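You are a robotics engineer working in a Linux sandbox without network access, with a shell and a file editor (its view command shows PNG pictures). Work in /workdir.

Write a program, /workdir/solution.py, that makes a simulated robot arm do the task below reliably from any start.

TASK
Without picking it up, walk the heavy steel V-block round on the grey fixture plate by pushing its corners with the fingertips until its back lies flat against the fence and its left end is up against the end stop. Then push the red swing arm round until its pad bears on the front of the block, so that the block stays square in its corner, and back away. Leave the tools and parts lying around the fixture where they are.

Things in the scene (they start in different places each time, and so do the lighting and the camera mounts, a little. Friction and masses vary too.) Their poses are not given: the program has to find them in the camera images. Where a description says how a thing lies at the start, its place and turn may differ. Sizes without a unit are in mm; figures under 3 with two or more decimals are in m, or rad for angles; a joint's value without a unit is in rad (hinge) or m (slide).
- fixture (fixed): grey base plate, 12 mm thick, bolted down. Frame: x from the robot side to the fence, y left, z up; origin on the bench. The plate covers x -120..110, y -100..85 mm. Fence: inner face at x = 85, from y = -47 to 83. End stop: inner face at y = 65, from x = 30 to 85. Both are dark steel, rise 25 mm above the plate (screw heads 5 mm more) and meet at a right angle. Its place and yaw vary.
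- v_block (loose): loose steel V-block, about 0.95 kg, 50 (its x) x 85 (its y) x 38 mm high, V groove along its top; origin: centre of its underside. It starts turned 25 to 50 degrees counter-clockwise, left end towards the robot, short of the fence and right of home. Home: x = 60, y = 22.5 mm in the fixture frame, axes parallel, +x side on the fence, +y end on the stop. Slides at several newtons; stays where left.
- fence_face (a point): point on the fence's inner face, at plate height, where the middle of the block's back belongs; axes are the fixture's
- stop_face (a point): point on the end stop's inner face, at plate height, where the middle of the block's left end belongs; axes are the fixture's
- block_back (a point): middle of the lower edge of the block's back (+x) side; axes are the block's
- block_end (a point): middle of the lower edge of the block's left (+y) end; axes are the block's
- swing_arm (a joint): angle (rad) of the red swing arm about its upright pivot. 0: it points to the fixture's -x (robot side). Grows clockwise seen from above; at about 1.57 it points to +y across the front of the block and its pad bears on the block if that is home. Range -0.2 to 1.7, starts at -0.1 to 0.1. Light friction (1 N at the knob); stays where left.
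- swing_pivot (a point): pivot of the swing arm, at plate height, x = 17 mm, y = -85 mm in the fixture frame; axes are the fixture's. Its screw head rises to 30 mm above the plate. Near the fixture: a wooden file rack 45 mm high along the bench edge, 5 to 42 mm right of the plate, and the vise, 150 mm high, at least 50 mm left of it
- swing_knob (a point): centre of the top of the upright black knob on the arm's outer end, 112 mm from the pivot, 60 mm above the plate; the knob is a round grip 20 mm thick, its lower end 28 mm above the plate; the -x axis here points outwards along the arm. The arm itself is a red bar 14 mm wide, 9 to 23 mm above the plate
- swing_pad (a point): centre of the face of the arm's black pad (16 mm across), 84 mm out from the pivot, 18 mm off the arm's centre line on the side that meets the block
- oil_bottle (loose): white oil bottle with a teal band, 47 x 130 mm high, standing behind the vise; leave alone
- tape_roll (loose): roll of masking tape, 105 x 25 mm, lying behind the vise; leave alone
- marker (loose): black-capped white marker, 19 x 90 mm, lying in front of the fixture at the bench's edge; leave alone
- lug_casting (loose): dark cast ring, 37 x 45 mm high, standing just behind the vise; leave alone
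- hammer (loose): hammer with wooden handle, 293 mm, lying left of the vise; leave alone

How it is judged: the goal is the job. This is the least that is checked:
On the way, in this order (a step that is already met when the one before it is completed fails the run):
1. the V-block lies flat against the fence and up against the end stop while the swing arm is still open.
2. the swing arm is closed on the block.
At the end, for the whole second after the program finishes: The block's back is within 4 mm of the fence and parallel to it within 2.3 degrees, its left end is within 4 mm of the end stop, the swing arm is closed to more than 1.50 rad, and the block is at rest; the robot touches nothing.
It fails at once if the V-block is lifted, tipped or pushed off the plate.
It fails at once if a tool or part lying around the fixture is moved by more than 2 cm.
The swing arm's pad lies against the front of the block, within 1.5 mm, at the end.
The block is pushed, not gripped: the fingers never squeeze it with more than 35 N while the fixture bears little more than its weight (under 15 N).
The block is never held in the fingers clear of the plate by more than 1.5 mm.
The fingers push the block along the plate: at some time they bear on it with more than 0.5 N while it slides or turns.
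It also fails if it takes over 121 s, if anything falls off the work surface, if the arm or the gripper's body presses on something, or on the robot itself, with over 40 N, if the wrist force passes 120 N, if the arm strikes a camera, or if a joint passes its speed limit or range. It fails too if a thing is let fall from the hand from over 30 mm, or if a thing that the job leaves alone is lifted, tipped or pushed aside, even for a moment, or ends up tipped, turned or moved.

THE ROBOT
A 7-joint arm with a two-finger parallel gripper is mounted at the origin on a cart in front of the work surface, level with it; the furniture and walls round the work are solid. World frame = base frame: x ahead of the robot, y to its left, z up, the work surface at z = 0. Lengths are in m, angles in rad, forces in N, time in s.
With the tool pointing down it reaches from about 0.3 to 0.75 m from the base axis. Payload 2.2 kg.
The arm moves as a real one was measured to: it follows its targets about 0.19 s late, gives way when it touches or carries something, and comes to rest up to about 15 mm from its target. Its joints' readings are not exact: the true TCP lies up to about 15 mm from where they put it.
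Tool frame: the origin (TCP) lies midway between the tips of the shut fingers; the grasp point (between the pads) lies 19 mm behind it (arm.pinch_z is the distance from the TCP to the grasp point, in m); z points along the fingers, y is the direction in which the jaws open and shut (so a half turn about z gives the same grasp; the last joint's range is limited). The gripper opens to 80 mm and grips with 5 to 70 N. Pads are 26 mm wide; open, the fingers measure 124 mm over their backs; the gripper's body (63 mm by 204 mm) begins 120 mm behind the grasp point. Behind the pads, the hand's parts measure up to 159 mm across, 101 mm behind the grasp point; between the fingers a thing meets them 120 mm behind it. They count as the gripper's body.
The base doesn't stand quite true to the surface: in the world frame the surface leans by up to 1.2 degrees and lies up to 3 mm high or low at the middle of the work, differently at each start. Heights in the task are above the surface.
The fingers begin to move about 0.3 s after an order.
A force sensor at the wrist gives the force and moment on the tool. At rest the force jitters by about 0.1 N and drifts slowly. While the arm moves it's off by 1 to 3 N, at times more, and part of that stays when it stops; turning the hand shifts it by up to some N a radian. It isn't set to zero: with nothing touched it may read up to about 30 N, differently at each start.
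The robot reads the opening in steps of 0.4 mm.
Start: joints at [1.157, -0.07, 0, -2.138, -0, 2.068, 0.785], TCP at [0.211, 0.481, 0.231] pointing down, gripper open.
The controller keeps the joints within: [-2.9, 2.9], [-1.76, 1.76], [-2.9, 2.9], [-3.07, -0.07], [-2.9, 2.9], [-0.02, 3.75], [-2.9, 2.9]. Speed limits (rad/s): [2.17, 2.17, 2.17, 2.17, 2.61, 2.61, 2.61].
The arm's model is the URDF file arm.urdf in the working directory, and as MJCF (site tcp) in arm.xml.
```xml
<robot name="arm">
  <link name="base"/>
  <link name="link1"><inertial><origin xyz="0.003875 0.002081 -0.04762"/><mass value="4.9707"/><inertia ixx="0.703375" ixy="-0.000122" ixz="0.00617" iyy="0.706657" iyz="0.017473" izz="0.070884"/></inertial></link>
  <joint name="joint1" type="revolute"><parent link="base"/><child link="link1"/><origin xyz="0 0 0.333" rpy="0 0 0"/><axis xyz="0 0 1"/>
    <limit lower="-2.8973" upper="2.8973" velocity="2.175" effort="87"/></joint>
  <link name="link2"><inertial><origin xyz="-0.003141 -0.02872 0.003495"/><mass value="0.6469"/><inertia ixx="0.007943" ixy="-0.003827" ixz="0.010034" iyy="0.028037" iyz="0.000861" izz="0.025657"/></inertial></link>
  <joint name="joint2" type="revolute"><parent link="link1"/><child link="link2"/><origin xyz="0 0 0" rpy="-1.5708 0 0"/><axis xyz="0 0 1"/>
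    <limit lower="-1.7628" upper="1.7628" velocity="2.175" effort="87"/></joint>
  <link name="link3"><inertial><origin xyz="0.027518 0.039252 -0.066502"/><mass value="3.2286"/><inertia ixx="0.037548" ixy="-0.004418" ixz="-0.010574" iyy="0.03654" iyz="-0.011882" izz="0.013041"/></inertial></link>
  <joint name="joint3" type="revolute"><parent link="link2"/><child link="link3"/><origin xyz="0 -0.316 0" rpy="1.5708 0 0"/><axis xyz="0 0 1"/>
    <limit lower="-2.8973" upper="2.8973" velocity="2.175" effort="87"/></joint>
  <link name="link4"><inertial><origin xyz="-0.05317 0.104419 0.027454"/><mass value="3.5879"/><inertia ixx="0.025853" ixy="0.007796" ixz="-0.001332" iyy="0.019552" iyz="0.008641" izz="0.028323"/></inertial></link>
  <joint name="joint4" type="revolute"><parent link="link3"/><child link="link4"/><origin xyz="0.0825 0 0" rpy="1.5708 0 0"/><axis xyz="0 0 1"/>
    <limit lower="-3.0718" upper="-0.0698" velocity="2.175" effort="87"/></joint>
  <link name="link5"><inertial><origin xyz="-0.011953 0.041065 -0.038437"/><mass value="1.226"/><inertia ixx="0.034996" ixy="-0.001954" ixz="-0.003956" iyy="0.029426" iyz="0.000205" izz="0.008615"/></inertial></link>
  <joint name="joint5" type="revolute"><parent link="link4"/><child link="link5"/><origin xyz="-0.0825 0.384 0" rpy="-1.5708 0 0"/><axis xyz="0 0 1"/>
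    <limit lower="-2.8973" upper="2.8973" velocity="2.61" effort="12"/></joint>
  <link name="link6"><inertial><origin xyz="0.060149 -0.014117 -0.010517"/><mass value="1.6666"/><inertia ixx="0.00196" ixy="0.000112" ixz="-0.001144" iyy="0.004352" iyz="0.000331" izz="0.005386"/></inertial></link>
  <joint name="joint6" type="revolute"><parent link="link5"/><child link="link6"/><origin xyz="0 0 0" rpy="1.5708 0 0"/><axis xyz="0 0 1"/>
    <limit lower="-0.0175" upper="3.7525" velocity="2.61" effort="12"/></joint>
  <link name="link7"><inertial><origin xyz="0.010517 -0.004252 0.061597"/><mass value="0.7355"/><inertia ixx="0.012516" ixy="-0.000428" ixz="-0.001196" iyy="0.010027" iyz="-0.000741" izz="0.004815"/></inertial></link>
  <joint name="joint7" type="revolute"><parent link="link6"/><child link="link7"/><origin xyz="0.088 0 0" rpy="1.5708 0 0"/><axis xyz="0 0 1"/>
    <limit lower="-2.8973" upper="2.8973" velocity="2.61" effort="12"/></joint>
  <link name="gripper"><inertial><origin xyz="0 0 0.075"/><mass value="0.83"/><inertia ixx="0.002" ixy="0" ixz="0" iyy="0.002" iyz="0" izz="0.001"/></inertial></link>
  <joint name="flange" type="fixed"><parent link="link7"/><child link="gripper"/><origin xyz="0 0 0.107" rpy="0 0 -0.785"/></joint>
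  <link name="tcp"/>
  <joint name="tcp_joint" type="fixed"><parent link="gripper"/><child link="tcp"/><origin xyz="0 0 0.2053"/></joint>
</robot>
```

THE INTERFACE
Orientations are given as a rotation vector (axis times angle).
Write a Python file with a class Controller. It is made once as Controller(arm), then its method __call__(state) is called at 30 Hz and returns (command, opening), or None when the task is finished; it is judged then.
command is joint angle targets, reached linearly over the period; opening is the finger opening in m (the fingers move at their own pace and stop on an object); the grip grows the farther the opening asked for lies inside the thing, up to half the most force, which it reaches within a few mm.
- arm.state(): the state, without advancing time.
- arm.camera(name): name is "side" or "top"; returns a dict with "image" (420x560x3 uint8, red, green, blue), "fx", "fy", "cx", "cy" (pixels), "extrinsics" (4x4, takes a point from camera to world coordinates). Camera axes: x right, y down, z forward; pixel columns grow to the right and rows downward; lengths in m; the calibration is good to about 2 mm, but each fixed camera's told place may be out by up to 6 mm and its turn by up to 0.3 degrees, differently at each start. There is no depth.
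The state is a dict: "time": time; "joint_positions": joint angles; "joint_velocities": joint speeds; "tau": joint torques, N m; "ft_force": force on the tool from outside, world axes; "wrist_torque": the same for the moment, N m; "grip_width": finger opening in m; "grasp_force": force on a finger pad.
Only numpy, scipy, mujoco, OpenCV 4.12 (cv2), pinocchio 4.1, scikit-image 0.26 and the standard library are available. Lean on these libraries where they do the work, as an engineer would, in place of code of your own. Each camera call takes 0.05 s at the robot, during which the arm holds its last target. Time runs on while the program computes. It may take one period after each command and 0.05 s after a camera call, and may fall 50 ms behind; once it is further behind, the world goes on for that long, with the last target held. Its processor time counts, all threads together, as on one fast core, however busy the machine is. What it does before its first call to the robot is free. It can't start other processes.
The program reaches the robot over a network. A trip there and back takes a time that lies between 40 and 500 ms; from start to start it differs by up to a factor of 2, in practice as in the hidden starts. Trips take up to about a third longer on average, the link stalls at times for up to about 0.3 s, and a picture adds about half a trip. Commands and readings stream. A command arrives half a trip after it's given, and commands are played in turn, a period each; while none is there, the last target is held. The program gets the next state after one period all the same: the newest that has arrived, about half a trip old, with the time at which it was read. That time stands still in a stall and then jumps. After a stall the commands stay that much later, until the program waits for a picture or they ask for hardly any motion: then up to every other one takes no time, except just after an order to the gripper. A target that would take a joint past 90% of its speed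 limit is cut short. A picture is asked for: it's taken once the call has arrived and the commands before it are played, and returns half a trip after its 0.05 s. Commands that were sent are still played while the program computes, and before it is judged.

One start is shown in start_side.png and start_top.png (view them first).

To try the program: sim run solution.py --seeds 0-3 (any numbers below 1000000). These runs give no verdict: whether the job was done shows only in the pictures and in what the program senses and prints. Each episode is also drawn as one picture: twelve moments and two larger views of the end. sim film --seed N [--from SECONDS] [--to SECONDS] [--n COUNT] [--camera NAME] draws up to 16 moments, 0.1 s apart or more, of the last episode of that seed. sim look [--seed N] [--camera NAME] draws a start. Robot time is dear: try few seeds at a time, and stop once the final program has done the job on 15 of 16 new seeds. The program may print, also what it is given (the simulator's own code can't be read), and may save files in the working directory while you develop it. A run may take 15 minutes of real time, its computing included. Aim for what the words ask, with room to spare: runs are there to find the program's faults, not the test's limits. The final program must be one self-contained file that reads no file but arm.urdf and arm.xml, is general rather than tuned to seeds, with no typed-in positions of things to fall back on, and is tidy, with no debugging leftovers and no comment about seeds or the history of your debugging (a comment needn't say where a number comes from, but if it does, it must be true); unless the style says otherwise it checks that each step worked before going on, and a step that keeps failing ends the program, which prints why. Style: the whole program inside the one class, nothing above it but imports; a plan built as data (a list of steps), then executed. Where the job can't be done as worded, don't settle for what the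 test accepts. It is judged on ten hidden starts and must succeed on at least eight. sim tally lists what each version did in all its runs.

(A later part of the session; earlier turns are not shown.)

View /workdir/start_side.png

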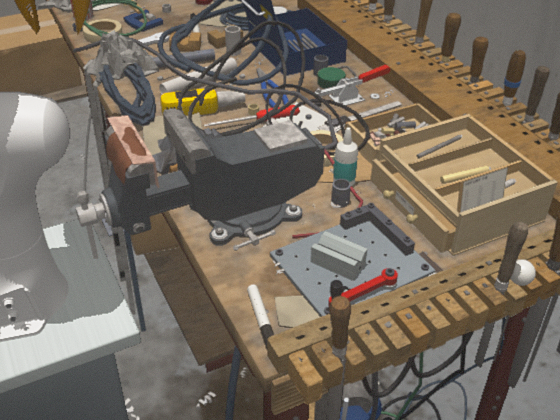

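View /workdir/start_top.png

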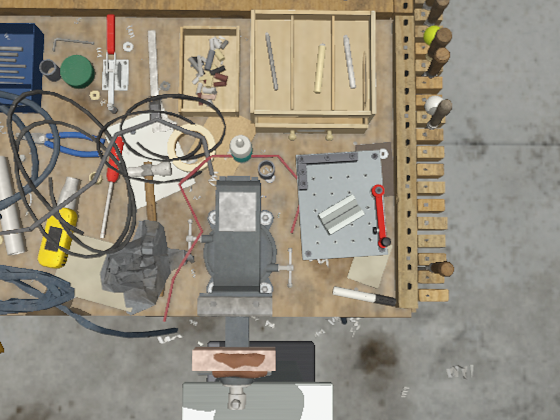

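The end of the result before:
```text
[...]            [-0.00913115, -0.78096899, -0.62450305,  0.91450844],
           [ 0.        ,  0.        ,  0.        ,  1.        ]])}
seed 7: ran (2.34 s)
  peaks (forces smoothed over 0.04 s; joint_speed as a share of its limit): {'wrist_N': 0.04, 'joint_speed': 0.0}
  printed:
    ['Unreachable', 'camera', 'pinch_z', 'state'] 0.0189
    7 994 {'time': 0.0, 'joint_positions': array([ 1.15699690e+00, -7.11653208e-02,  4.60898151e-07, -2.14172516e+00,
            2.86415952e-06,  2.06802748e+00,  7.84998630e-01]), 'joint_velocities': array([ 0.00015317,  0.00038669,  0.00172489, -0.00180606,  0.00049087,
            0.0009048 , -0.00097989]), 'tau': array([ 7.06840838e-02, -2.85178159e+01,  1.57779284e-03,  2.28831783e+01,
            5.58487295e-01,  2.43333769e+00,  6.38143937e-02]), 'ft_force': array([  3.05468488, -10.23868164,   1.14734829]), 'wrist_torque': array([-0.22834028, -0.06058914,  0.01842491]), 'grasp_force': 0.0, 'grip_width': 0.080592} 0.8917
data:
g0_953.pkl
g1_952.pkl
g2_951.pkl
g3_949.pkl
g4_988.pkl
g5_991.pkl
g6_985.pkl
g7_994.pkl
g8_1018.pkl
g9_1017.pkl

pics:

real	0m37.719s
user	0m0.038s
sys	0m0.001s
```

```bash
cd /workdir; cat > dev/mont.py <<'E'
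import cv2,pickle,glob,numpy as np
fs=sorted(glob.glob('data/g*.pkl'))
for n,(x0,y0,x1,y1) in dict(side=(220,150,500,370),top=(220,100,500,320)).items():
    ims=[cv2.resize(pickle.load(open(f,'rb'))[n]['image'][y0:y1,x0:x1,::-1],None,fx=1.7,fy=1.7,interpolation=cv2.INTER_CUBIC) for f in fs]
    ims+= [ims[0]*0]*2
    cv2.imwrite(f'/tmp/m_{n}.png',np.vstack([np.hstack(ims[i:i+4]) for i in (0,4,8)]))
E
python dev/mont.py
```

View /tmp/m_top.png

View /tmp/m_side.png

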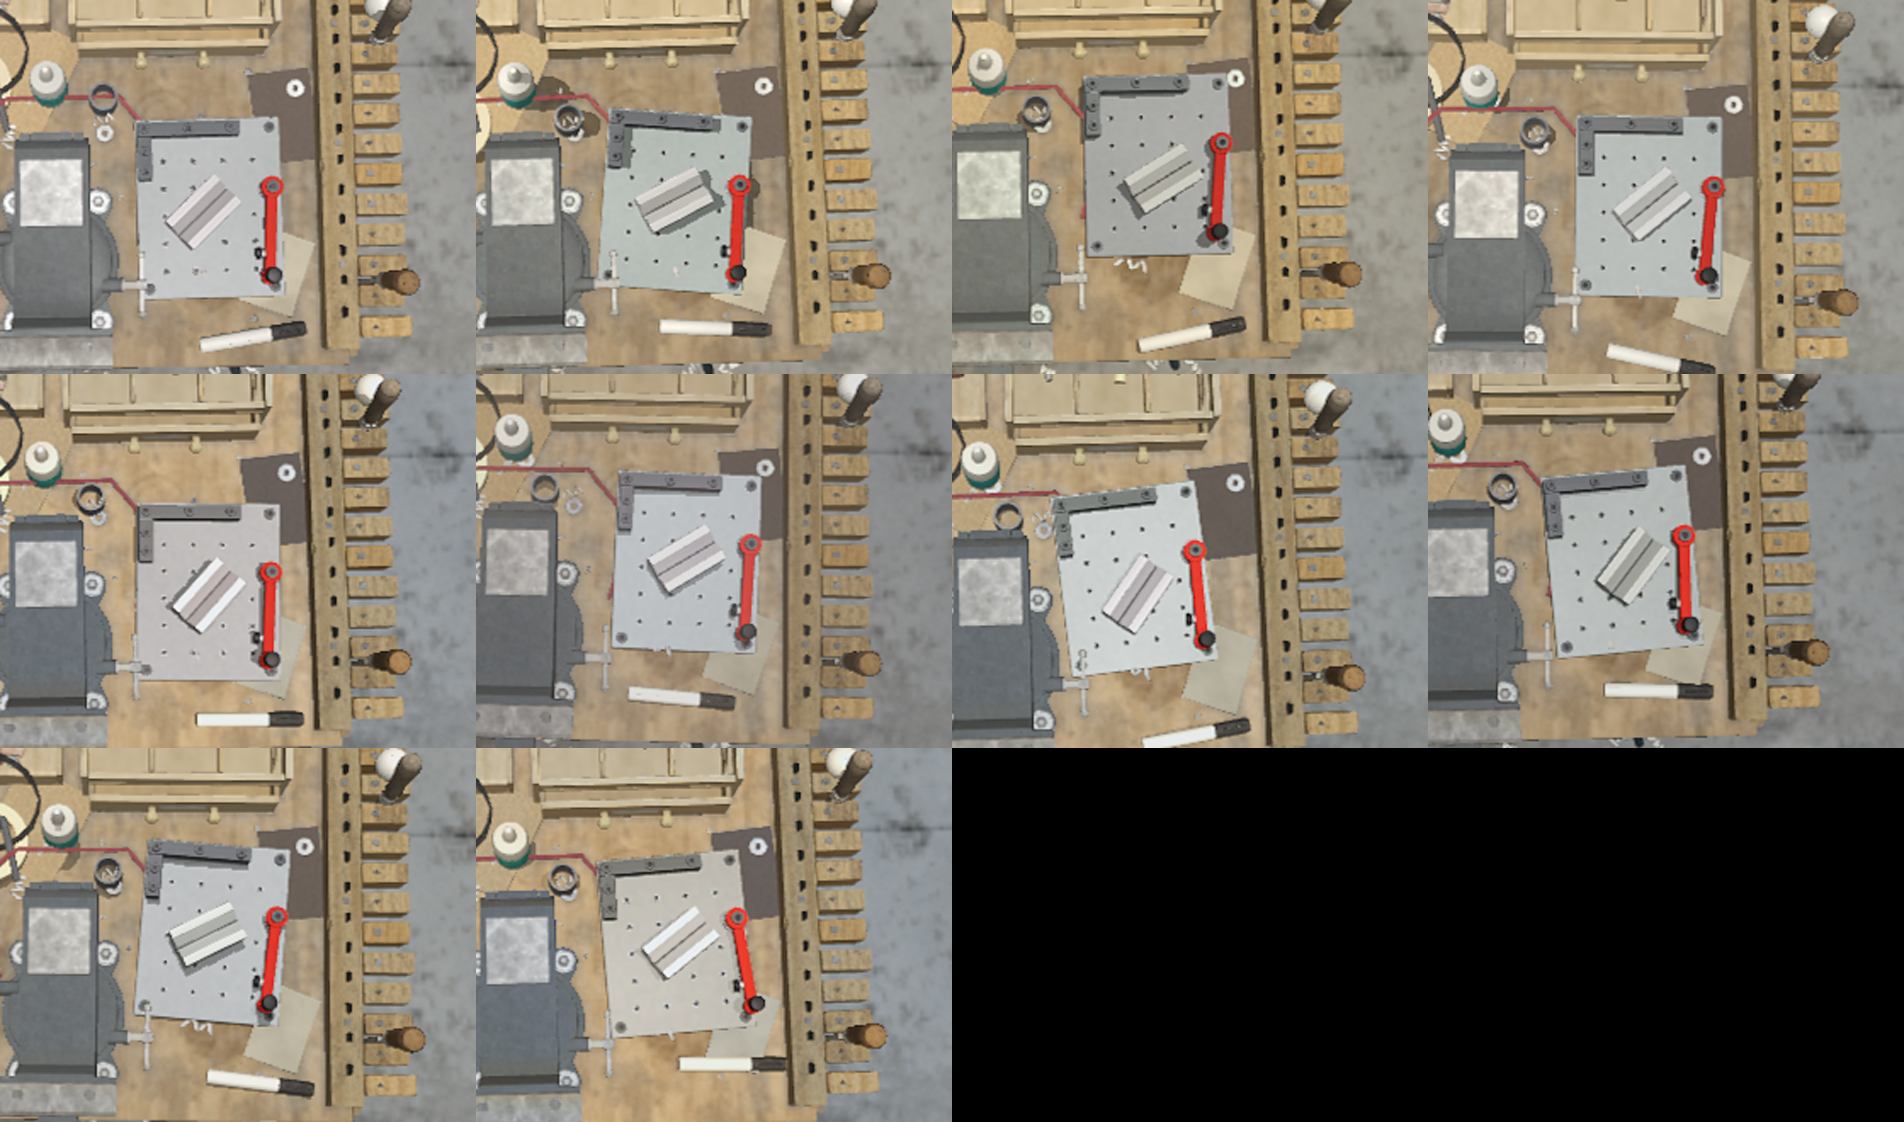

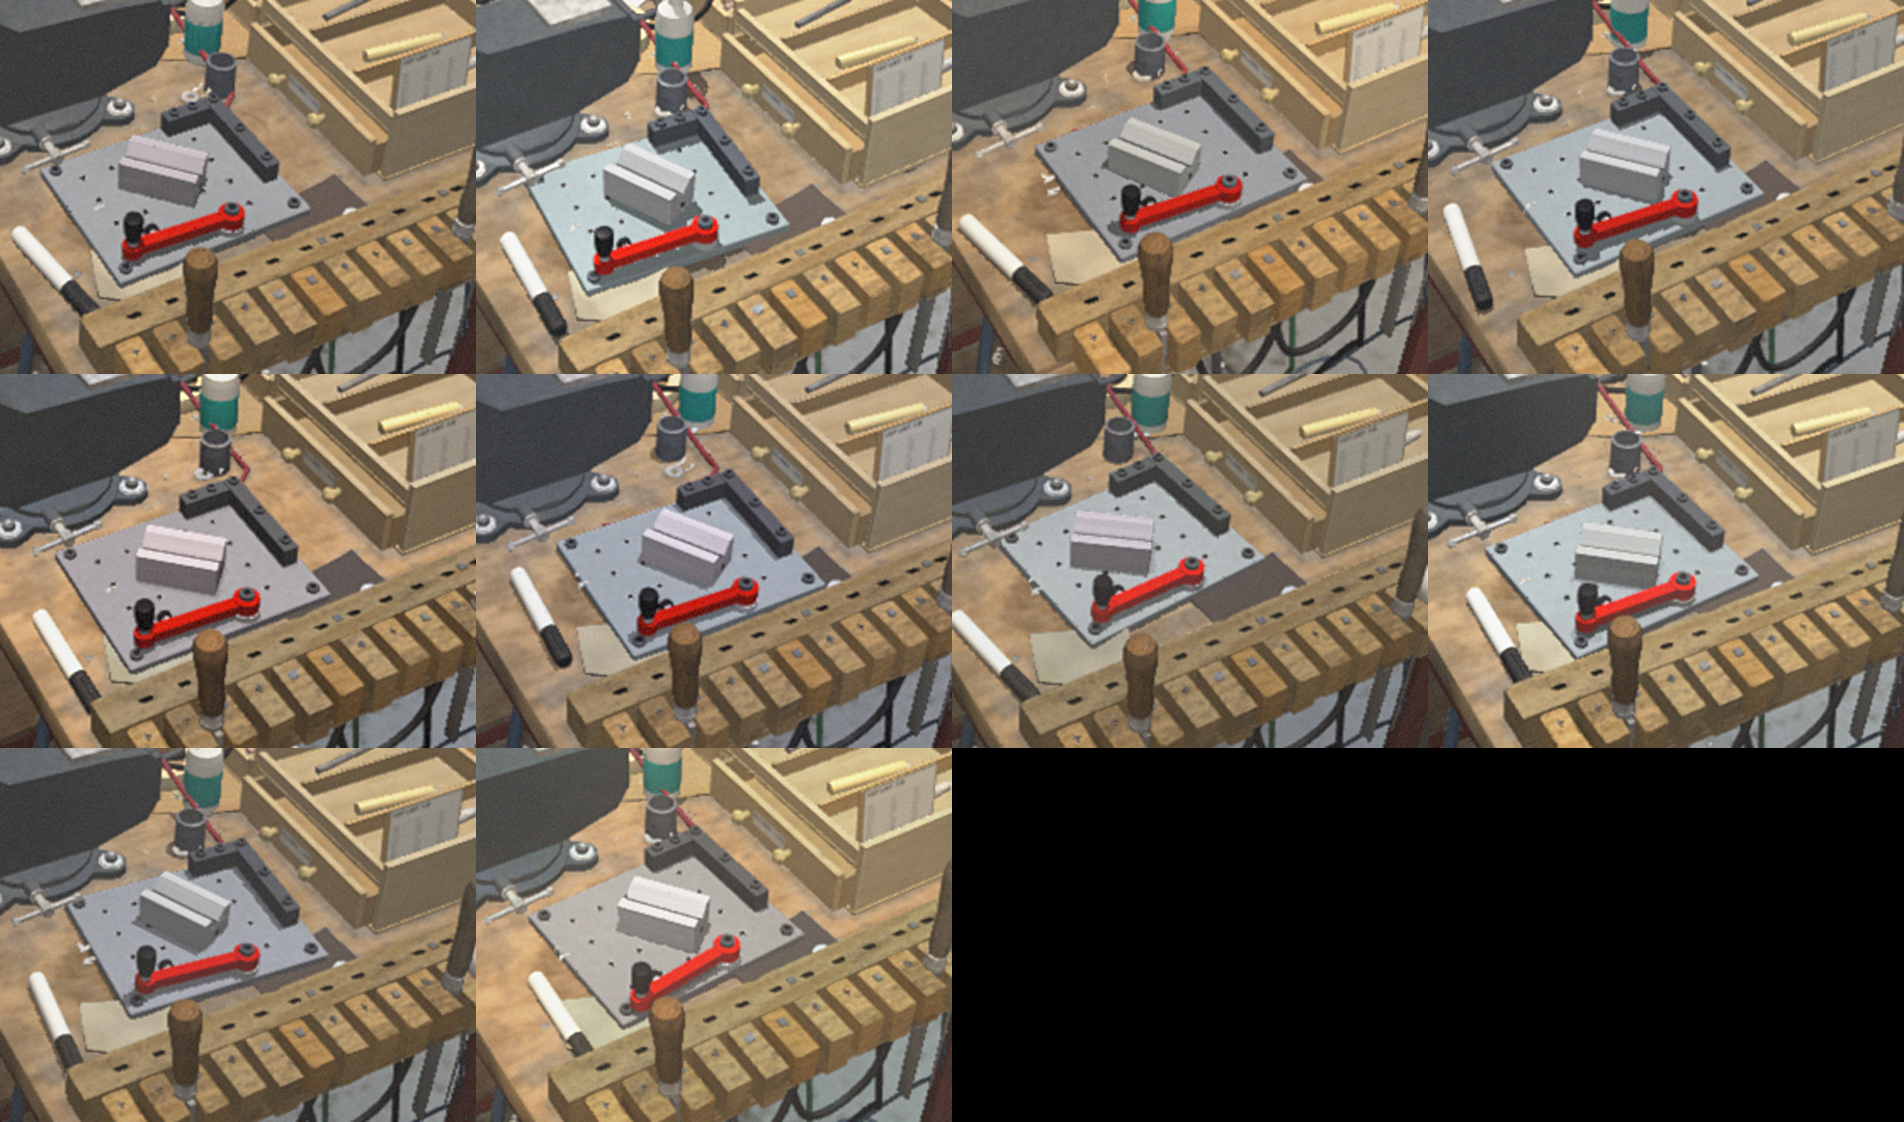

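```bash
cd /workdir; cat > dev/probe.py <<'E'
import numpy as np, pickle, os, mujoco
from scipy.spatial.transform import Rotation as Rot
class Controller:
    def __init__(s, arm):
        s.arm=arm; s.m=mujoco.MjModel.from_xml_path('arm.xml'); s.d=mujoco.MjData(s.m); s.g=None; s.log=[]; s.pics=[]; s.op=0.
    def fk(s,q):
        s.d.qpos[:]=q; mujoco.mj_kinematics(s.m,s.d); mujoco.mj_comPos(s.m,s.d)
        return s.d.site_xpos[0].copy(), s.d.site_xmat[0].reshape(3,3).copy()
    def ik(s,p,R,q):
        q=q.copy()
        for i in range(4):
            a,b=s.fk(q); J=np.zeros((6,7)); mujoco.mj_jacSite(s.m,s.d,J[:3],J[3:],0)
            e=np.r_[p-a,Rot.from_matrix(R@b.T).as_rotvec()]
            k=[0,1,3,4,5,6]
            q[k]+=np.linalg.solve(J[:,k],e)
        return q
    def R(s,yaw): return Rot.from_euler('z',yaw).as_matrix()@np.diag([1,-1,-1.])
    def move(s,p,yaw,T):
        p0,y0=s.p,s.yaw; n=int(T*30)
        for i in range(1,n+1):
            u=i/n; u=u*u*(3-2*u)
            s.p=p0+(np.array(p)-p0)*u; s.yaw=y0+(yaw-y0)*u
            s.q=s.ik(s.p,s.R(s.yaw),s.q); yield
    def wait(s,T):
        for i in range(int(T*30)): yield
    def pic(s):
        yield from s.wait(1.0)
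        d={n:s.arm.camera(n) for n in('top','side')}; d['st']=s.arm.state(); s.pics.append(d)
        print(s.p, s.fk(d['st']['joint_positions'])[0]-s.p, d['st']['ft_force'])
    def run(s):
        s.q=s.st['joint_positions'].copy(); s.p,R=s.fk(s.q); s.yaw=np.arctan2(R[1,0],R[0,0])
        yield from s.move([.25,.45,.34],s.yaw,1)
        yield from s.move([.48,-.18,.34],0,3)
        yield from s.move([.48,-.18,.11],0,2)
        yield from s.pic()
        yield from s.move([.48,-.18,.11],-.5,1)
        yield from s.pic()
        yield from s.move([.48,-.18,.11],1.07,1.5)
        yield from s.pic()
        yield from s.move([.52,-.18,.11],1.07,3)
        yield from s.wait(1)
        yield from s.move([.48,-.18,.11],1.07,3)
        yield from s.wait(1)
        yield from s.move([.48,-.22,.11],1.07,3)
        yield from s.wait(1)
        yield from s.move([.48,-.18,.11],1.07,3)
        yield from s.move([.33,-.45,.45],1.07,2.5)
        yield from s.pic()
        s.op=.05
        yield from s.pic()
        yield from s.move([.33,-.45,.45],-.5,1.5)
        yield from s.pic()
        pickle.dump((s.log,s.pics),open('data/probe.pkl','wb'))
    def __call__(s, st):
        s.st=st
        if s.g is None: s.g=s.run()
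        try: next(s.g)
        except StopIteration: return None
        s.log.append((st,s.p.copy(),s.q.copy(),s.fk(st['joint_positions'])[0]))
        return s.q,s.op
E
sim run dev/probe.py --seeds 0; ls pics
cat > dev/pv.py <<'E'
import cv2,pickle,numpy as np
log,pics=pickle.load(open('data/probe.pkl','rb'))
ims=[p['side']['image'][...,::-1] for p in pics]
cv2.imwrite('/tmp/a.png',np.vstack([np.hstack(ims[:3]),np.hstack(ims[3:]),np.hstack([p['top']['image'][...,::-1] for p in pics[:3]])]))
for i in range(0,len(log),10):
    st,p,q,m=log[i]; print(i,round(st['time'],2),(p*1e3).round(1),((m-p)*1e3).round(1),st['ft_force'].round(1),((st['joint_positions']-q)*1e3).round(1))
E
python dev/pv.py; python -c "import matplotlib"
```

View /tmp/a.png

```text
seed 0: ran (40.17 s)
  peaks (forces smoothed over 0.04 s; joint_speed as a share of its limit): {'wrist_N': 0.94, 'joint_speed': 0.59}
  printed:
    [ 0.48 -0.18  0.11] [-0.00410885  0.00233707 -0.00053146] [  6.40820048  10.45729455 -18.34077877]
    [ 0.48 -0.18  0.11] [-0.00409653  0.00233627 -0.00052771] [  6.41934901   9.80236353 -18.29023611]
    [ 0.48 -0.18  0.11] [-0.00373219  0.00254992 -0.00046318] [  5.74880062  11.08013955 -18.17324913]
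    [ 0.33 -0.45  0.45] [ 0.00190356  0.00231933 -0.00507812] [  5.64764069  11.16544366 -18.21570749]
    [ 0.33 -0.45  0.45] [ 0.00189956  0.00232022 -0.00508545] [  5.61364725  11.21445338 -18.08798015]
    [ 0.33 -0.45  0.45] [ 0.00188162  0.00221935 -0.00488813] [  6.4496449    9.9599397  -18.32106254]
seed 0 drawn, picture: /workdir/pics/film_11_0.png
1 run
film_11_0.png
0 0.0 [210.7 479.3 230.3] [-0.1  0.1 -0.4] [  5.7  11.  -18.4] [ 0.3  2.5  0.   2.6  0.  -2.6  0.3]
10 0.21 [222.6 470.5 263.5] [-12.    9.  -33.5] [  5.6  11.  -18.4] [ 28.1  36.8  -0.  -45.5   0.   79.8  28.1]
20 0.52 [241.5 456.4 316.2] [-29.2  22.6 -83.4] [  5.2  11.3 -19.6] [  69.4   68.    -0.  -139.7    0.   207.8   72.9]
30 0.88 [250.1 449.8 340. ] [-18.5  16.2 -55.7] [  5.2  10.7 -18.7] [  46.6   26.5   -0.4 -114.8    0.   147.2   58.3]
40 1.17 [259.5 424.1 340. ] [-14.   30.6 -14.8] [  5.9  10.8 -18.1] [54.9 50.3 -0.8 12.9  0.  49.2 20.1]
50 1.52 [281.7 363.1 340. ] [-29.8  85.4  -5.7] [  4.9  11.8 -18.3] [148.8 161.9  -0.8 148.    0.   20.8  11.8]
60 1.88 [313.1 277.3 340. ] [-38.4 129.1  -4.6] [  5.8  11.5 -18.7] [254.8 224.7  -3.2 198.3   0.   24.7  40.2]
70 2.22 [349.7 176.9 340. ] [-45.4 152.5  -2.2] [  4.9  10.8 -18.3] [363.9 179.6  -7.7 147.2   0.   29.3 103.6]
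80 2.53 [387.9  72.4 340. ] [-53.7 172.3  -1.8] [  4.2  11.3 -18.3] [456.8  62.6 -10.3  45.9   0.   15.9 153.6]
90 2.84 [423.7 -25.9 340. ] [-54.9 173.3  -2.3] [  6.   10.7 -18.3] [451.9 -89.6 -12.2 -80.3  -0.   -5.5 140.2]
100 3.2 [ 453.6 -107.6  340. ] [-56.6 140.5  -3.7] [  5.7  10.1 -18.7] [ 326.4 -210.1  -12.3 -193.4    0.   -17.1   68.8]
110 3.55 [ 473.6 -162.4  340. ] [-47.3 100.6  -3.4] [  6.6   9.8 -19.1] [ 197.8 -212.1  -12.3 -212.1   -0.    -2.8   17. ]
120 3.82 [ 480.  -180.   339.8] [-31.9  60.5  -4.3] [  7.2  10.1 -18.4] [ 110.  -143.2  -12.3 -155.9    0.     6.1    4.5]
130 4.22 [ 480.  -180.   319.6] [-10.1   8.9  14.9] [  6.7   9.6 -18.1] [ 21.6 -33.5 -12.3   3.9   0.  -45.    4.5]
140 4.54 [ 480.  -180.   275.2] [-6.2  3.4 56.6] [  6.3  10.6 -18.2] [  14.   -28.5  -12.2  116.7    0.  -157.2    4.5]
150 4.87 [ 480.  -180.   219.3] [-3.2  2.3 86.9] [  6.6  10.1 -17.9] [  14.   -54.8  -12.2  168.8    0.  -237.3    4.5]
160 5.22 [ 480.  -180.   164.6] [-2.7  2.1 87.2] [  7.    9.8 -18.1] [  14.   -88.4  -12.2  138.     0.  -242.5    4.5]
170 5.55 [ 480. -180.  124.] [-3.5  2.4 71. ] [  6.4  10.7 -17.7] [  14.  -101.   -12.2   84.1    0.  -201.1    4.5]
180 5.87 [ 480. -180.  110.] [-4.4  2.6 37.1] [  6.6   9.9 -18.4] [  14.   -63.5  -12.2   34.2    0.  -114.2    4.5]
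190 6.21 [ 480. -180.  110.] [-4.7  2.6  4.5] [  6.2  10.1 -18.7] [ 14.   -9.9 -12.2   5.5   0.  -33.3   4.5]
200 6.51 [ 480. -180.  110.] [-4.2  2.4 -0.6] [  6.2  10.4 -18.2] [ 14.    0.3 -12.2   3.3   0.  -20.8   4.5]
210 6.88 [ 480. -180.  110.] [-4.1  2.3 -0.5] [  6.3  10.4 -18.3] [ 14.    0.3 -12.2   3.3   0.  -20.4   2.8]
220 8.11 [ 480. -180.  110.] [-4.1  2.3 -0.5] [  6.5  10.4 -18.3] [  14.     0.3  -12.2    3.3    0.   -20.4 -147.9]
230 8.44 [ 480. -180.  110.] [-4.1  2.3 -0.5] [  6.1  10.2 -18.3] [ 1.400e+01  3.000e-01 -1.220e+01  3.300e+00  0.000e+00 -2.030e+01
 -3.467e+02]
240 8.78 [ 480. -180.  110.] [-4.1  2.3 -0.5] [  7.1  10.1 -18.3] [  14.     0.3  -12.2    3.3   -0.   -20.3 -270. ]
250 9.13 [ 480. -180.  110.] [-4.1  2.3 -0.5] [  6.4   9.8 -18.1] [ 14.    0.3 -12.2   3.3   0.  -20.3 -54.6]
260 9.45 [ 480. -180.  110.] [-4.1  2.3 -0.5] [  6.4   9.9 -18.3] [ 14.    0.3 -12.2   3.3   0.  -20.3 -11.9]
270 9.79 [ 480. -180.  110.] [-4.1  2.3 -0.5] [  6.3   9.8 -18.3] [ 14.    0.3 -12.2   3.3   0.  -20.3  -6.9]
280 11.05 [ 480. -180.  110.] [-4.1  2.3 -0.5] [  6.4   9.8 -18.3] [ 14.    0.3 -12.2   3.3   0.  -20.3 226.5]
290 11.38 [ 480. -180.  110.] [-4.   2.6 -0.5] [  6.2   9.8 -18.3] [ 1.400e+01  3.000e-01 -1.160e+01  3.300e+00  0.000e+00 -2.030e+01
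  6.326e+02]
300 11.72 [ 480. -180.  110.] [-4.   2.6 -0.5] [  6.4   9.8 -18. ] [ 1.400e+01  3.000e-01 -1.160e+01  3.300e+00  0.000e+00 -2.030e+01
  7.766e+02]
310 12.04 [ 480. -180.  110.] [-3.8  2.6 -0.5] [  6.   10.6 -18.6] [ 1.400e+01  3.000e-01 -1.160e+01  3.300e+00  0.000e+00 -1.980e+01
  6.164e+02]
320 12.37 [ 480. -180.  110.] [-3.7  2.5 -0.5] [  5.9  11.3 -18.6] [ 14.    0.3 -11.6   3.3   0.  -19.5 222. ]
330 12.72 [ 480. -180.  110.] [-3.7  2.5 -0.5] [  5.6  11.  -18.4] [ 14.    0.3 -11.6   3.3   0.  -19.5  30.3]
340 13.02 [ 480. -180.  110.] [-3.7  2.5 -0.5] [  5.9  11.  -18.2] [ 14.    0.3 -11.6   3.3   0.  -19.5  17.2]
350 14.28 [ 480.5 -180.   110. ] [-4.2  2.5 -0.5] [  5.8  11.  -18.1] [ 13.6  -0.9 -11.6   1.7   0.  -19.1  15.9]
360 14.59 [ 483.3 -180.   110. ] [-7.1  2.6 -0.5] [  5.7  11.1 -18.2] [ 11.7  -7.9 -11.6  -7.5   0.  -16.9  13.9]
370 14.94 [ 488.1 -180.   110. ] [-11.5   2.7  -0.4] [  5.7  10.9 -18.2] [  8.5 -19.6 -11.  -23.    0.  -12.4  10.8]
380 15.22 [ 494.1 -180.   110. ] [-16.9   3.2  -0.3] [  5.6  10.9 -18.2] [  4.6 -34.4  -9.8 -42.7   0.   -6.2   6.8]
390 15.6 [ 500.7 -180.   110. ] [-19.3   3.    0.4] [  5.7  10.8 -18.3] [  0.3 -43.7  -7.4 -54.2  -0.   -0.4   2.6]
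400 15.89 [ 507.2 -180.   110. ] [-20.    2.1   0.1] [  5.6  11.2 -18.4] [ -3.8 -46.   -5.1 -59.5   0.    5.4  -1.5]
410 16.27 [ 513. -180.  110.] [-17.7   0.9  -0.2] [  5.6  10.9 -18.2] [ -7.3 -41.4  -2.1 -56.    0.   10.7  -5.1]
420 16.58 [ 517.4 -180.   110. ] [-15.4   0.2  -0.5] [  5.6  11.1 -18.4] [ -7.7 -37.1  -1.3 -52.4   0.   14.9  -7.7]
430 16.94 [ 519.8 -180.   110. ] [-11.3  -0.2  -0.8] [  5.6  10.8 -18.5] [ -5.8 -28.3  -1.3 -42.5   0.   17.2  -9.2]
440 17.25 [ 520. -180.  110.] [-7.4 -0.5 -1.1] [  5.4  11.  -18.2] [ -4.  -19.6  -1.3 -31.8   0.   17.4  -9.3]
450 17.6 [ 520. -180.  110.] [-5.4 -0.8 -1.3] [  5.5  10.8 -18.7] [ -3.2 -14.6  -1.3 -25.9   0.   17.4  -9.3]
460 17.93 [ 520. -180.  110.] [-5.3 -0.8 -1.3] [  5.4  10.9 -18.5] [ -3.2 -14.3  -1.3 -25.6   0.   17.4  -9.3]
470 18.28 [ 519.5 -180.   110. ] [-4.8 -0.8 -1.3] [  5.5  10.9 -18.6] [ -2.9 -13.1  -1.3 -23.8   0.   16.9  -9. ]
480 18.59 [ 516.7 -180.   110. ] [-2.  -0.8 -1.3] [  5.4  10.9 -18.4] [ -1.2  -6.1  -1.3 -14.1   0.   14.2  -7.3]
490 18.9 [ 511.9 -180.   110. ] [ 2.8 -0.8 -1.3] [  5.4  10.9 -18.6] [ 1.7  5.7 -1.3  2.1  0.   9.7 -4.4]
500 19.24 [ 505.9 -180.   110. ] [ 8.8 -0.8 -1.3] [  5.4  10.9 -18.5] [ 5.4 20.4 -1.3 22.4  0.   4.2 -0.7]
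510 19.6 [ 499.3 -180.   110. ] [13.4 -0.1 -3. ] [  6.   11.3 -18.3] [ 9.5 36.7 -1.3 40.5  0.  -1.6  3.4]
520 19.91 [ 492.8 -180.   110. ] [15.7  1.3 -6. ] [  5.8  11.  -18.2] [13.7 51.6 -1.3 53.2  0.  -7.1  7.7]
530 20.26 [ 487. -180.  110.] [14.5  2.1 -5.9] [  5.9  11.  -18.3] [ 14.5  50.6  -1.3  52.7   0.  -11.8  11.5]
540 20.6 [ 482.6 -180.   110. ] [11.4  2.6 -5.4] [  6.1  11.1 -18.3] [ 13.5  44.2  -1.3  46.1   0.  -15.3  14.5]
550 20.91 [ 480.2 -180.   110. ] [ 8.   3.  -5.1] [  5.7  11.  -18.5] [ 12.2  37.1  -1.3  37.8   0.  -17.1  16.1]
560 21.27 [ 480. -180.  110.] [ 3.4  3.4 -4.8] [  6.   11.2 -18.2] [  9.9  26.4  -1.3  25.    0.  -17.3  16.2]
570 21.62 [ 480. -180.  110.] [ 1.4  3.7 -4.6] [  5.9  11.3 -18.5] [  9.   21.4  -1.3  19.2   0.  -17.3  16.2]
580 21.94 [ 480. -180.  110.] [ 1.3  3.7 -4.6] [  5.9  11.3 -18.4] [  9.   21.1  -1.3  18.9   0.  -17.3  16.2]
590 22.15 [ 480.  -180.5  110. ] [ 1.3  4.2 -4.6] [  5.8  11.3 -18.4] [ 10.   20.7  -1.3  18.3   0.  -17.2  17.2]
600 22.57 [ 480.  -183.3  110. ] [ 1.3  7.1 -4.6] [  5.9  11.3 -18.4] [ 15.1  18.   -1.3  14.8   0.  -16.4  22.3]
610 22.93 [ 480.  -188.1  110. ] [ 1.  10.9 -4.6] [  5.8  11.5 -18.3] [ 21.8  13.5  -1.3   8.9   0.  -14.9  30.9]
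620 23.27 [ 480.  -194.1  110. ] [-0.2 13.7 -4.6] [  5.6  11.3 -18.3] [ 26.    7.7  -1.3   1.2   0.  -13.1  36.2]
630 23.59 [ 480.  -200.7  110. ] [-1.9 15.8 -4.6] [  6.2  11.2 -18.2] [ 28.4   1.1  -1.3  -7.6   0.  -10.9  38.7]
640 23.95 [ 480.  -207.2  110. ] [-3.9 16.4 -4.5] [  6.   11.3 -18.4] [ 27.7  -5.6  -1.3 -16.5   0.   -7.6  38.1]
650 24.06 [ 480. -213.  110.] [-4.5 20.3 -4.4] [  5.7  11.3 -18.7] [ 34.  -11.7  -1.3 -24.4   0.   -5.4  44.4]
660 24.61 [ 480.  -217.4  110. ] [-5.2 16.1 -2.4] [  5.9  11.5 -18.1] [ 25.5 -16.4  -1.3 -25.9   0.   -3.8  36. ]
670 24.88 [ 480.  -219.8  110. ] [-5.4 14.8 -1.5] [  5.6  11.4 -18.3] [ 23.  -19.   -1.3 -27.    0.   -2.9  33.2]
680 25.25 [ 480. -220.  110.] [-5.9  9.8 -0.2] [  5.9  10.9 -18.3] [ 13.9 -18.9  -1.3 -24.    0.   -2.8  24.3]
690 25.59 [ 480. -220.  110.] [-5.7  7.4 -0.3] [  5.9  11.1 -18.2] [  9.7 -16.2  -1.3 -20.7   0.   -2.8  20. ]
700 25.78 [ 480. -220.  110.] [-5.6  7.1 -0.4] [  5.8  11.3 -18.1] [  9.2 -15.4  -1.3 -20.    0.   -2.8  19.5]
710 26.24 [ 480.  -219.5  110. ] [-5.6  6.6 -0.4] [  5.7  11.2 -18.1] [  8.3 -14.8  -1.3 -19.1   0.   -3.   18.6]
720 26.61 [ 480.  -216.7  110. ] [-5.6  3.7 -0.4] [  5.8  11.1 -18.1] [  3.4 -11.7  -1.3 -15.    0.   -4.   13.7]
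730 26.92 [ 480.  -211.9  110. ] [-5.6 -1.  -0.4] [  5.7  11.2 -18.2] [-4.8 -6.6 -1.3 -8.2  0.  -5.8  5.5]
740 27.24 [ 480.  -205.9  110. ] [-5.6 -7.  -0.4] [  5.7  11.3 -18.1] [-15.3  -0.3  -1.3   0.2   0.   -7.9  -5. ]
750 27.59 [ 480.  -199.3  110. ] [ -5.1 -12.6  -0.4] [  5.6  11.3 -18.1] [-25.1   6.4  -1.    9.1   0.  -10.1 -16.7]
760 27.91 [ 480.  -192.8  110. ] [ -3.1 -14.5  -0.4] [  5.9  10.9 -18.3] [-27.3  12.9  -0.9  17.7   0.  -12.2 -28.3]
770 28.26 [ 480. -187.  110.] [ -1.9 -14.5  -1.3] [  5.4  11.  -18.4] [-26.4  18.5  -0.9  22.9   0.  -14.  -35.2]
780 28.42 [ 480.  -182.6  110. ] [ -1.6 -15.8  -2.1] [  5.4  11.  -18. ] [-28.7  22.7  -0.9  26.6   0.  -15.3 -38.1]
790 28.93 [ 480.  -180.2  110. ] [-0.9 -9.4 -4.1] [  5.8  11.  -18.2] [-16.7  24.9  -0.9  24.6   0.  -15.9 -26.3]
800 29.26 [ 477.3 -184.9  116.2] [  2.1  -1.  -11. ] [  5.6  10.9 -18.3] [ 0.7 38.  -0.9 20.8  0.  -1.  -8.7]
810 29.61 [ 462.4 -211.6  149.8] [ 16.9  28.7 -44.6] [  5.6  11.2 -18.5] [65.6 99.6 -0.9 -1.7  0.  82.6 56.2]
820 29.93 [ 438.4 -254.8  204.3] [ 42.5  70.3 -93.9] [  6.2  11.9 -19.2] [161.1 165.   -0.9 -65.6   0.  221.7 153.9]
830 30.15 [ 409.5 -306.9  269.8] [  65.8  108.  -142.2] [  5.5  11.4 -18.6] [ 247.7  168.8   -0.9 -192.7    0.   364.9  254.4]
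840 30.61 [ 379.9 -360.1  336.8] [  60.4  102.4 -135.4] [  5.7  10.9 -18.7] [ 231.3   33.3   -2.2 -317.6    0.   359.3  242.2]
850 30.93 [ 354.  -406.8  395.6] [  57.4   99.6 -130.8] [  5.9  10.9 -18.1] [ 216.3  -76.1   -3.1 -423.5    0.   358.6  227.1]
860 31.27 [ 336.  -439.3  436.5] [ 41.5  78.8 -99.9] [  5.6  12.  -18.8] [ 158.9 -153.7   -3.5 -438.6    0.   301.7  169.6]
870 31.61 [ 330. -450.  450.] [ 19.8  46.9 -54. ] [  5.4  11.  -17.7] [  85.6 -142.3   -3.6 -315.     0.   193.4   96. ]
880 31.82 [ 330. -450.  450.] [  8.6  25.  -28.2] [  6.2  11.3 -17.9] [  43.6  -94.6   -3.6 -193.1    0.   116.4   53.7]
890 32.24 [ 330. -450.  450.] [ 1.1  3.4 -5.4] [  5.6  11.1 -18.3] [  8.8 -27.8  -3.6 -51.8   0.   36.8  18.1]
900 32.61 [ 330. -450.  450.] [ 1.9  2.3 -5.3] [  5.7  11.2 -18.3] [  8.7 -20.2  -3.6 -41.8   0.   31.8  17.7]
910 33.76 [ 330. -450.  450.] [ 1.9  2.3 -5.1] [  5.6  11.2 -18.2] [  8.7 -20.2  -3.5 -41.1   0.   31.3  17.7]
920 34.07 [ 330. -450.  450.] [ 1.9  2.3 -5.1] [  5.5  11.2 -18.2] [  8.7 -20.2  -3.6 -41.1   0.   31.3  17.7]
930 34.39 [ 330. -450.  450.] [ 1.9  2.3 -5.1] [  5.6  11.2 -18.1] [  8.8 -20.2  -3.6 -41.1   0.   31.3  15.4]
940 35.73 [ 330. -450.  450.] [ 1.9  2.3 -5.1] [  5.7  11.1 -18.1] [   8.7  -20.2   -3.6  -41.1    0.    31.3 -217.9]
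950 36.08 [ 330. -450.  450.] [ 1.8  2.3 -5.1] [  5.9  11.4 -18.1] [   8.6  -20.2   -3.6  -41.1    0.    31.2 -603.7]
960 36.37 [ 330. -450.  450.] [ 1.8  2.3 -5. ] [  5.8  10.5 -18.5] [   8.6  -20.2   -3.5  -41.     0.    31.2 -801.4]
970 36.71 [ 330. -450.  450.] [ 1.9  2.2 -4.9] [  6.2  10.4 -18.7] [   8.6  -20.2   -3.6  -40.7    0.    31.2 -620.2]
980 37.08 [ 330. -450.  450.] [ 1.9  2.2 -4.9] [  6.2   9.9 -17.9] [   8.6  -20.2   -3.6  -40.7    0.    31.2 -180. ]
990 37.41 [ 330. -450.  450.] [ 1.9  2.2 -4.9] [  6.6  10.1 -18.3] [  8.6 -20.2  -3.6 -40.7   0.   31.2 -19.7]
1000 37.74 [ 330. -450.  450.] [ 1.9  2.2 -4.9] [  6.3   9.9 -18.2] [  8.6 -20.2  -3.6 -40.7   0.   31.2  -8.2]
Traceback (most recent call last):
  File "<string>", line 1, in <module>
    import matplotlib
ModuleNotFoundError: No module named 'matplotlib'
```

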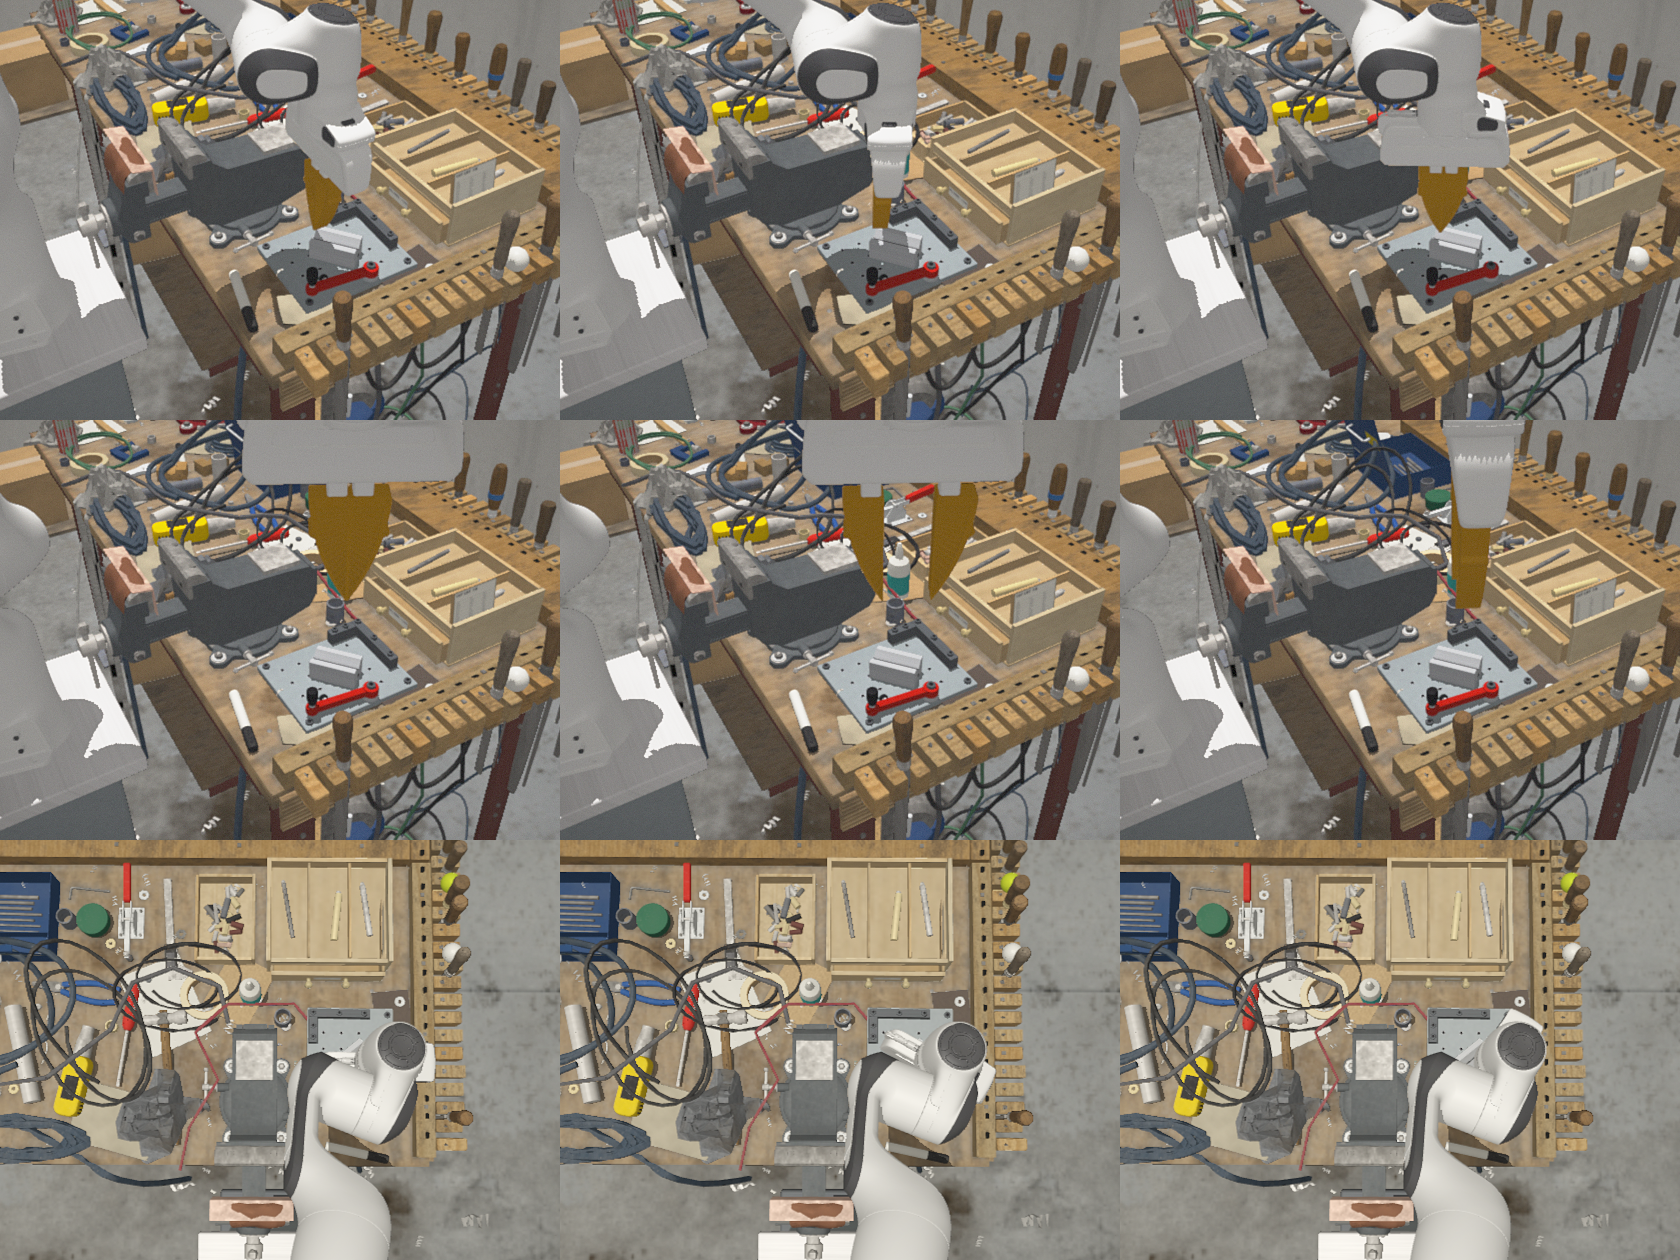

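```bash
cd /workdir; cat > dev/id.py <<'E'
import cv2,pickle,numpy as np,mujoco
np.set_printoptions(precision=2,suppress=True,linewidth=160)
log,pics=pickle.load(open('data/probe.pkl','rb'))
ims=[cv2.resize(p['side']['image'][40:200,270:430,::-1],None,fx=4,fy=4,interpolation=cv2.INTER_CUBIC) for p in pics[3:]]
ims2=[cv2.resize(p['side']['image'][150:310,250:410,::-1],None,fx=4,fy=4,interpolation=cv2.INTER_CUBIC) for p in pics[:3]]
cv2.imwrite('/tmp/a.png',np.vstack([np.hstack(ims),np.hstack(ims2)]))
m=mujoco.MjModel.from_xml_path('arm.xml');d=mujoco.MjData(m)
E=[];T=[];Js=[]
for i in range(25,len(log)):
    st,p,q,_=log[i]
    if np.abs(log[i-20][2]-q).max()<1e-6:
        d.qpos[:]=st['joint_positions'];mujoco.mj_forward(m,d)
        J=np.zeros((6,7));mujoco.mj_jacSite(m,d,J[:3],J[3:],0)
        E.append(q-st['joint_positions']);T.append(st['tau']-d.qfrc_bias);Js.append(J)
        if i%8==0: print(i,E[-1]*1e3,T[-1])
E
python dev/id.py
```

View /tmp/a.png

```text
200 [-13.97  -0.33  12.21  -3.34  -0.01  20.79  -4.46] [-1.02 -0.4   0.17  0.35 -0.03  0.82 -0.02]
208 [-13.97  -0.32  12.2   -3.33  -0.01  20.38  -4.46] [-1.02 -0.4   0.16  0.35 -0.03  0.82 -0.03]
264 [-13.97  -0.33  12.2   -3.33  -0.01  20.35   9.87] [-1.22 -0.39 -0.03  0.34  0.12  0.82  0.31]
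336 [-13.98  -0.32  11.59  -3.33  -0.02  19.46 -18.63] [-0.92 -0.37  0.23  0.31 -0.14  0.77 -0.31]
344 [-13.97  -0.32  11.57  -3.34  -0.01  19.47 -16.48] [-0.92 -0.37  0.24  0.3  -0.15  0.77 -0.32]
456 [  3.21  14.34   1.29  25.59  -0.02 -17.41   9.31] [ 0.27  0.17  0.24  1.48  0.06 -0.25  0.22]
464 [  3.21  14.33   1.29  25.56  -0.02 -17.41   9.3 ] [ 0.26  0.17  0.24  1.48  0.06 -0.25  0.22]
576 [ -9.03 -21.13   1.29 -18.89  -0.    17.31 -16.23] [-1.38 -1.85 -0.92  0.01 -0.11  0.69 -0.24]
584 [ -9.03 -21.13   1.29 -18.87  -0.01  17.32 -16.22] [-1.38 -1.86 -0.93 -0.   -0.12  0.69 -0.24]
696 [ -9.21  15.4    1.29  19.97  -0.01   2.8  -19.51] [-1.36  0.19 -0.9   1.49 -0.15  0.46 -0.31]
704 [ -9.21  15.32   1.29  19.88  -0.01   2.8  -19.49] [-1.35  0.21 -0.9   1.48 -0.14  0.45 -0.31]
896 [ -8.75  20.83   3.55  42.89  -0.01 -32.6  -17.74] [-0.98 -0.12 -0.43  1.91 -0.08 -0.64 -0.31]
904 [ -8.75  20.2    3.56  41.1   -0.01 -31.27 -17.67] [-0.98  0.06 -0.44  1.85 -0.08 -0.65 -0.32]
912 [ -8.75  20.2    3.55  41.1   -0.01 -31.27 -17.68] [-0.98  0.05 -0.43  1.85 -0.08 -0.64 -0.32]
920 [ -8.75  20.2    3.55  41.1   -0.01 -31.28 -17.67] [-0.98  0.05 -0.43  1.85 -0.09 -0.64 -0.31]
928 [ -8.76  20.21   3.55  41.1   -0.01 -31.26 -17.67] [-0.99  0.06 -0.43  1.85 -0.08 -0.64 -0.31]
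1000 [ -8.61  20.2    3.55  40.7   -0.01 -31.21   8.24] [-1.33  0.11 -0.79  1.79 -0.1  -0.65  0.3 ]
```

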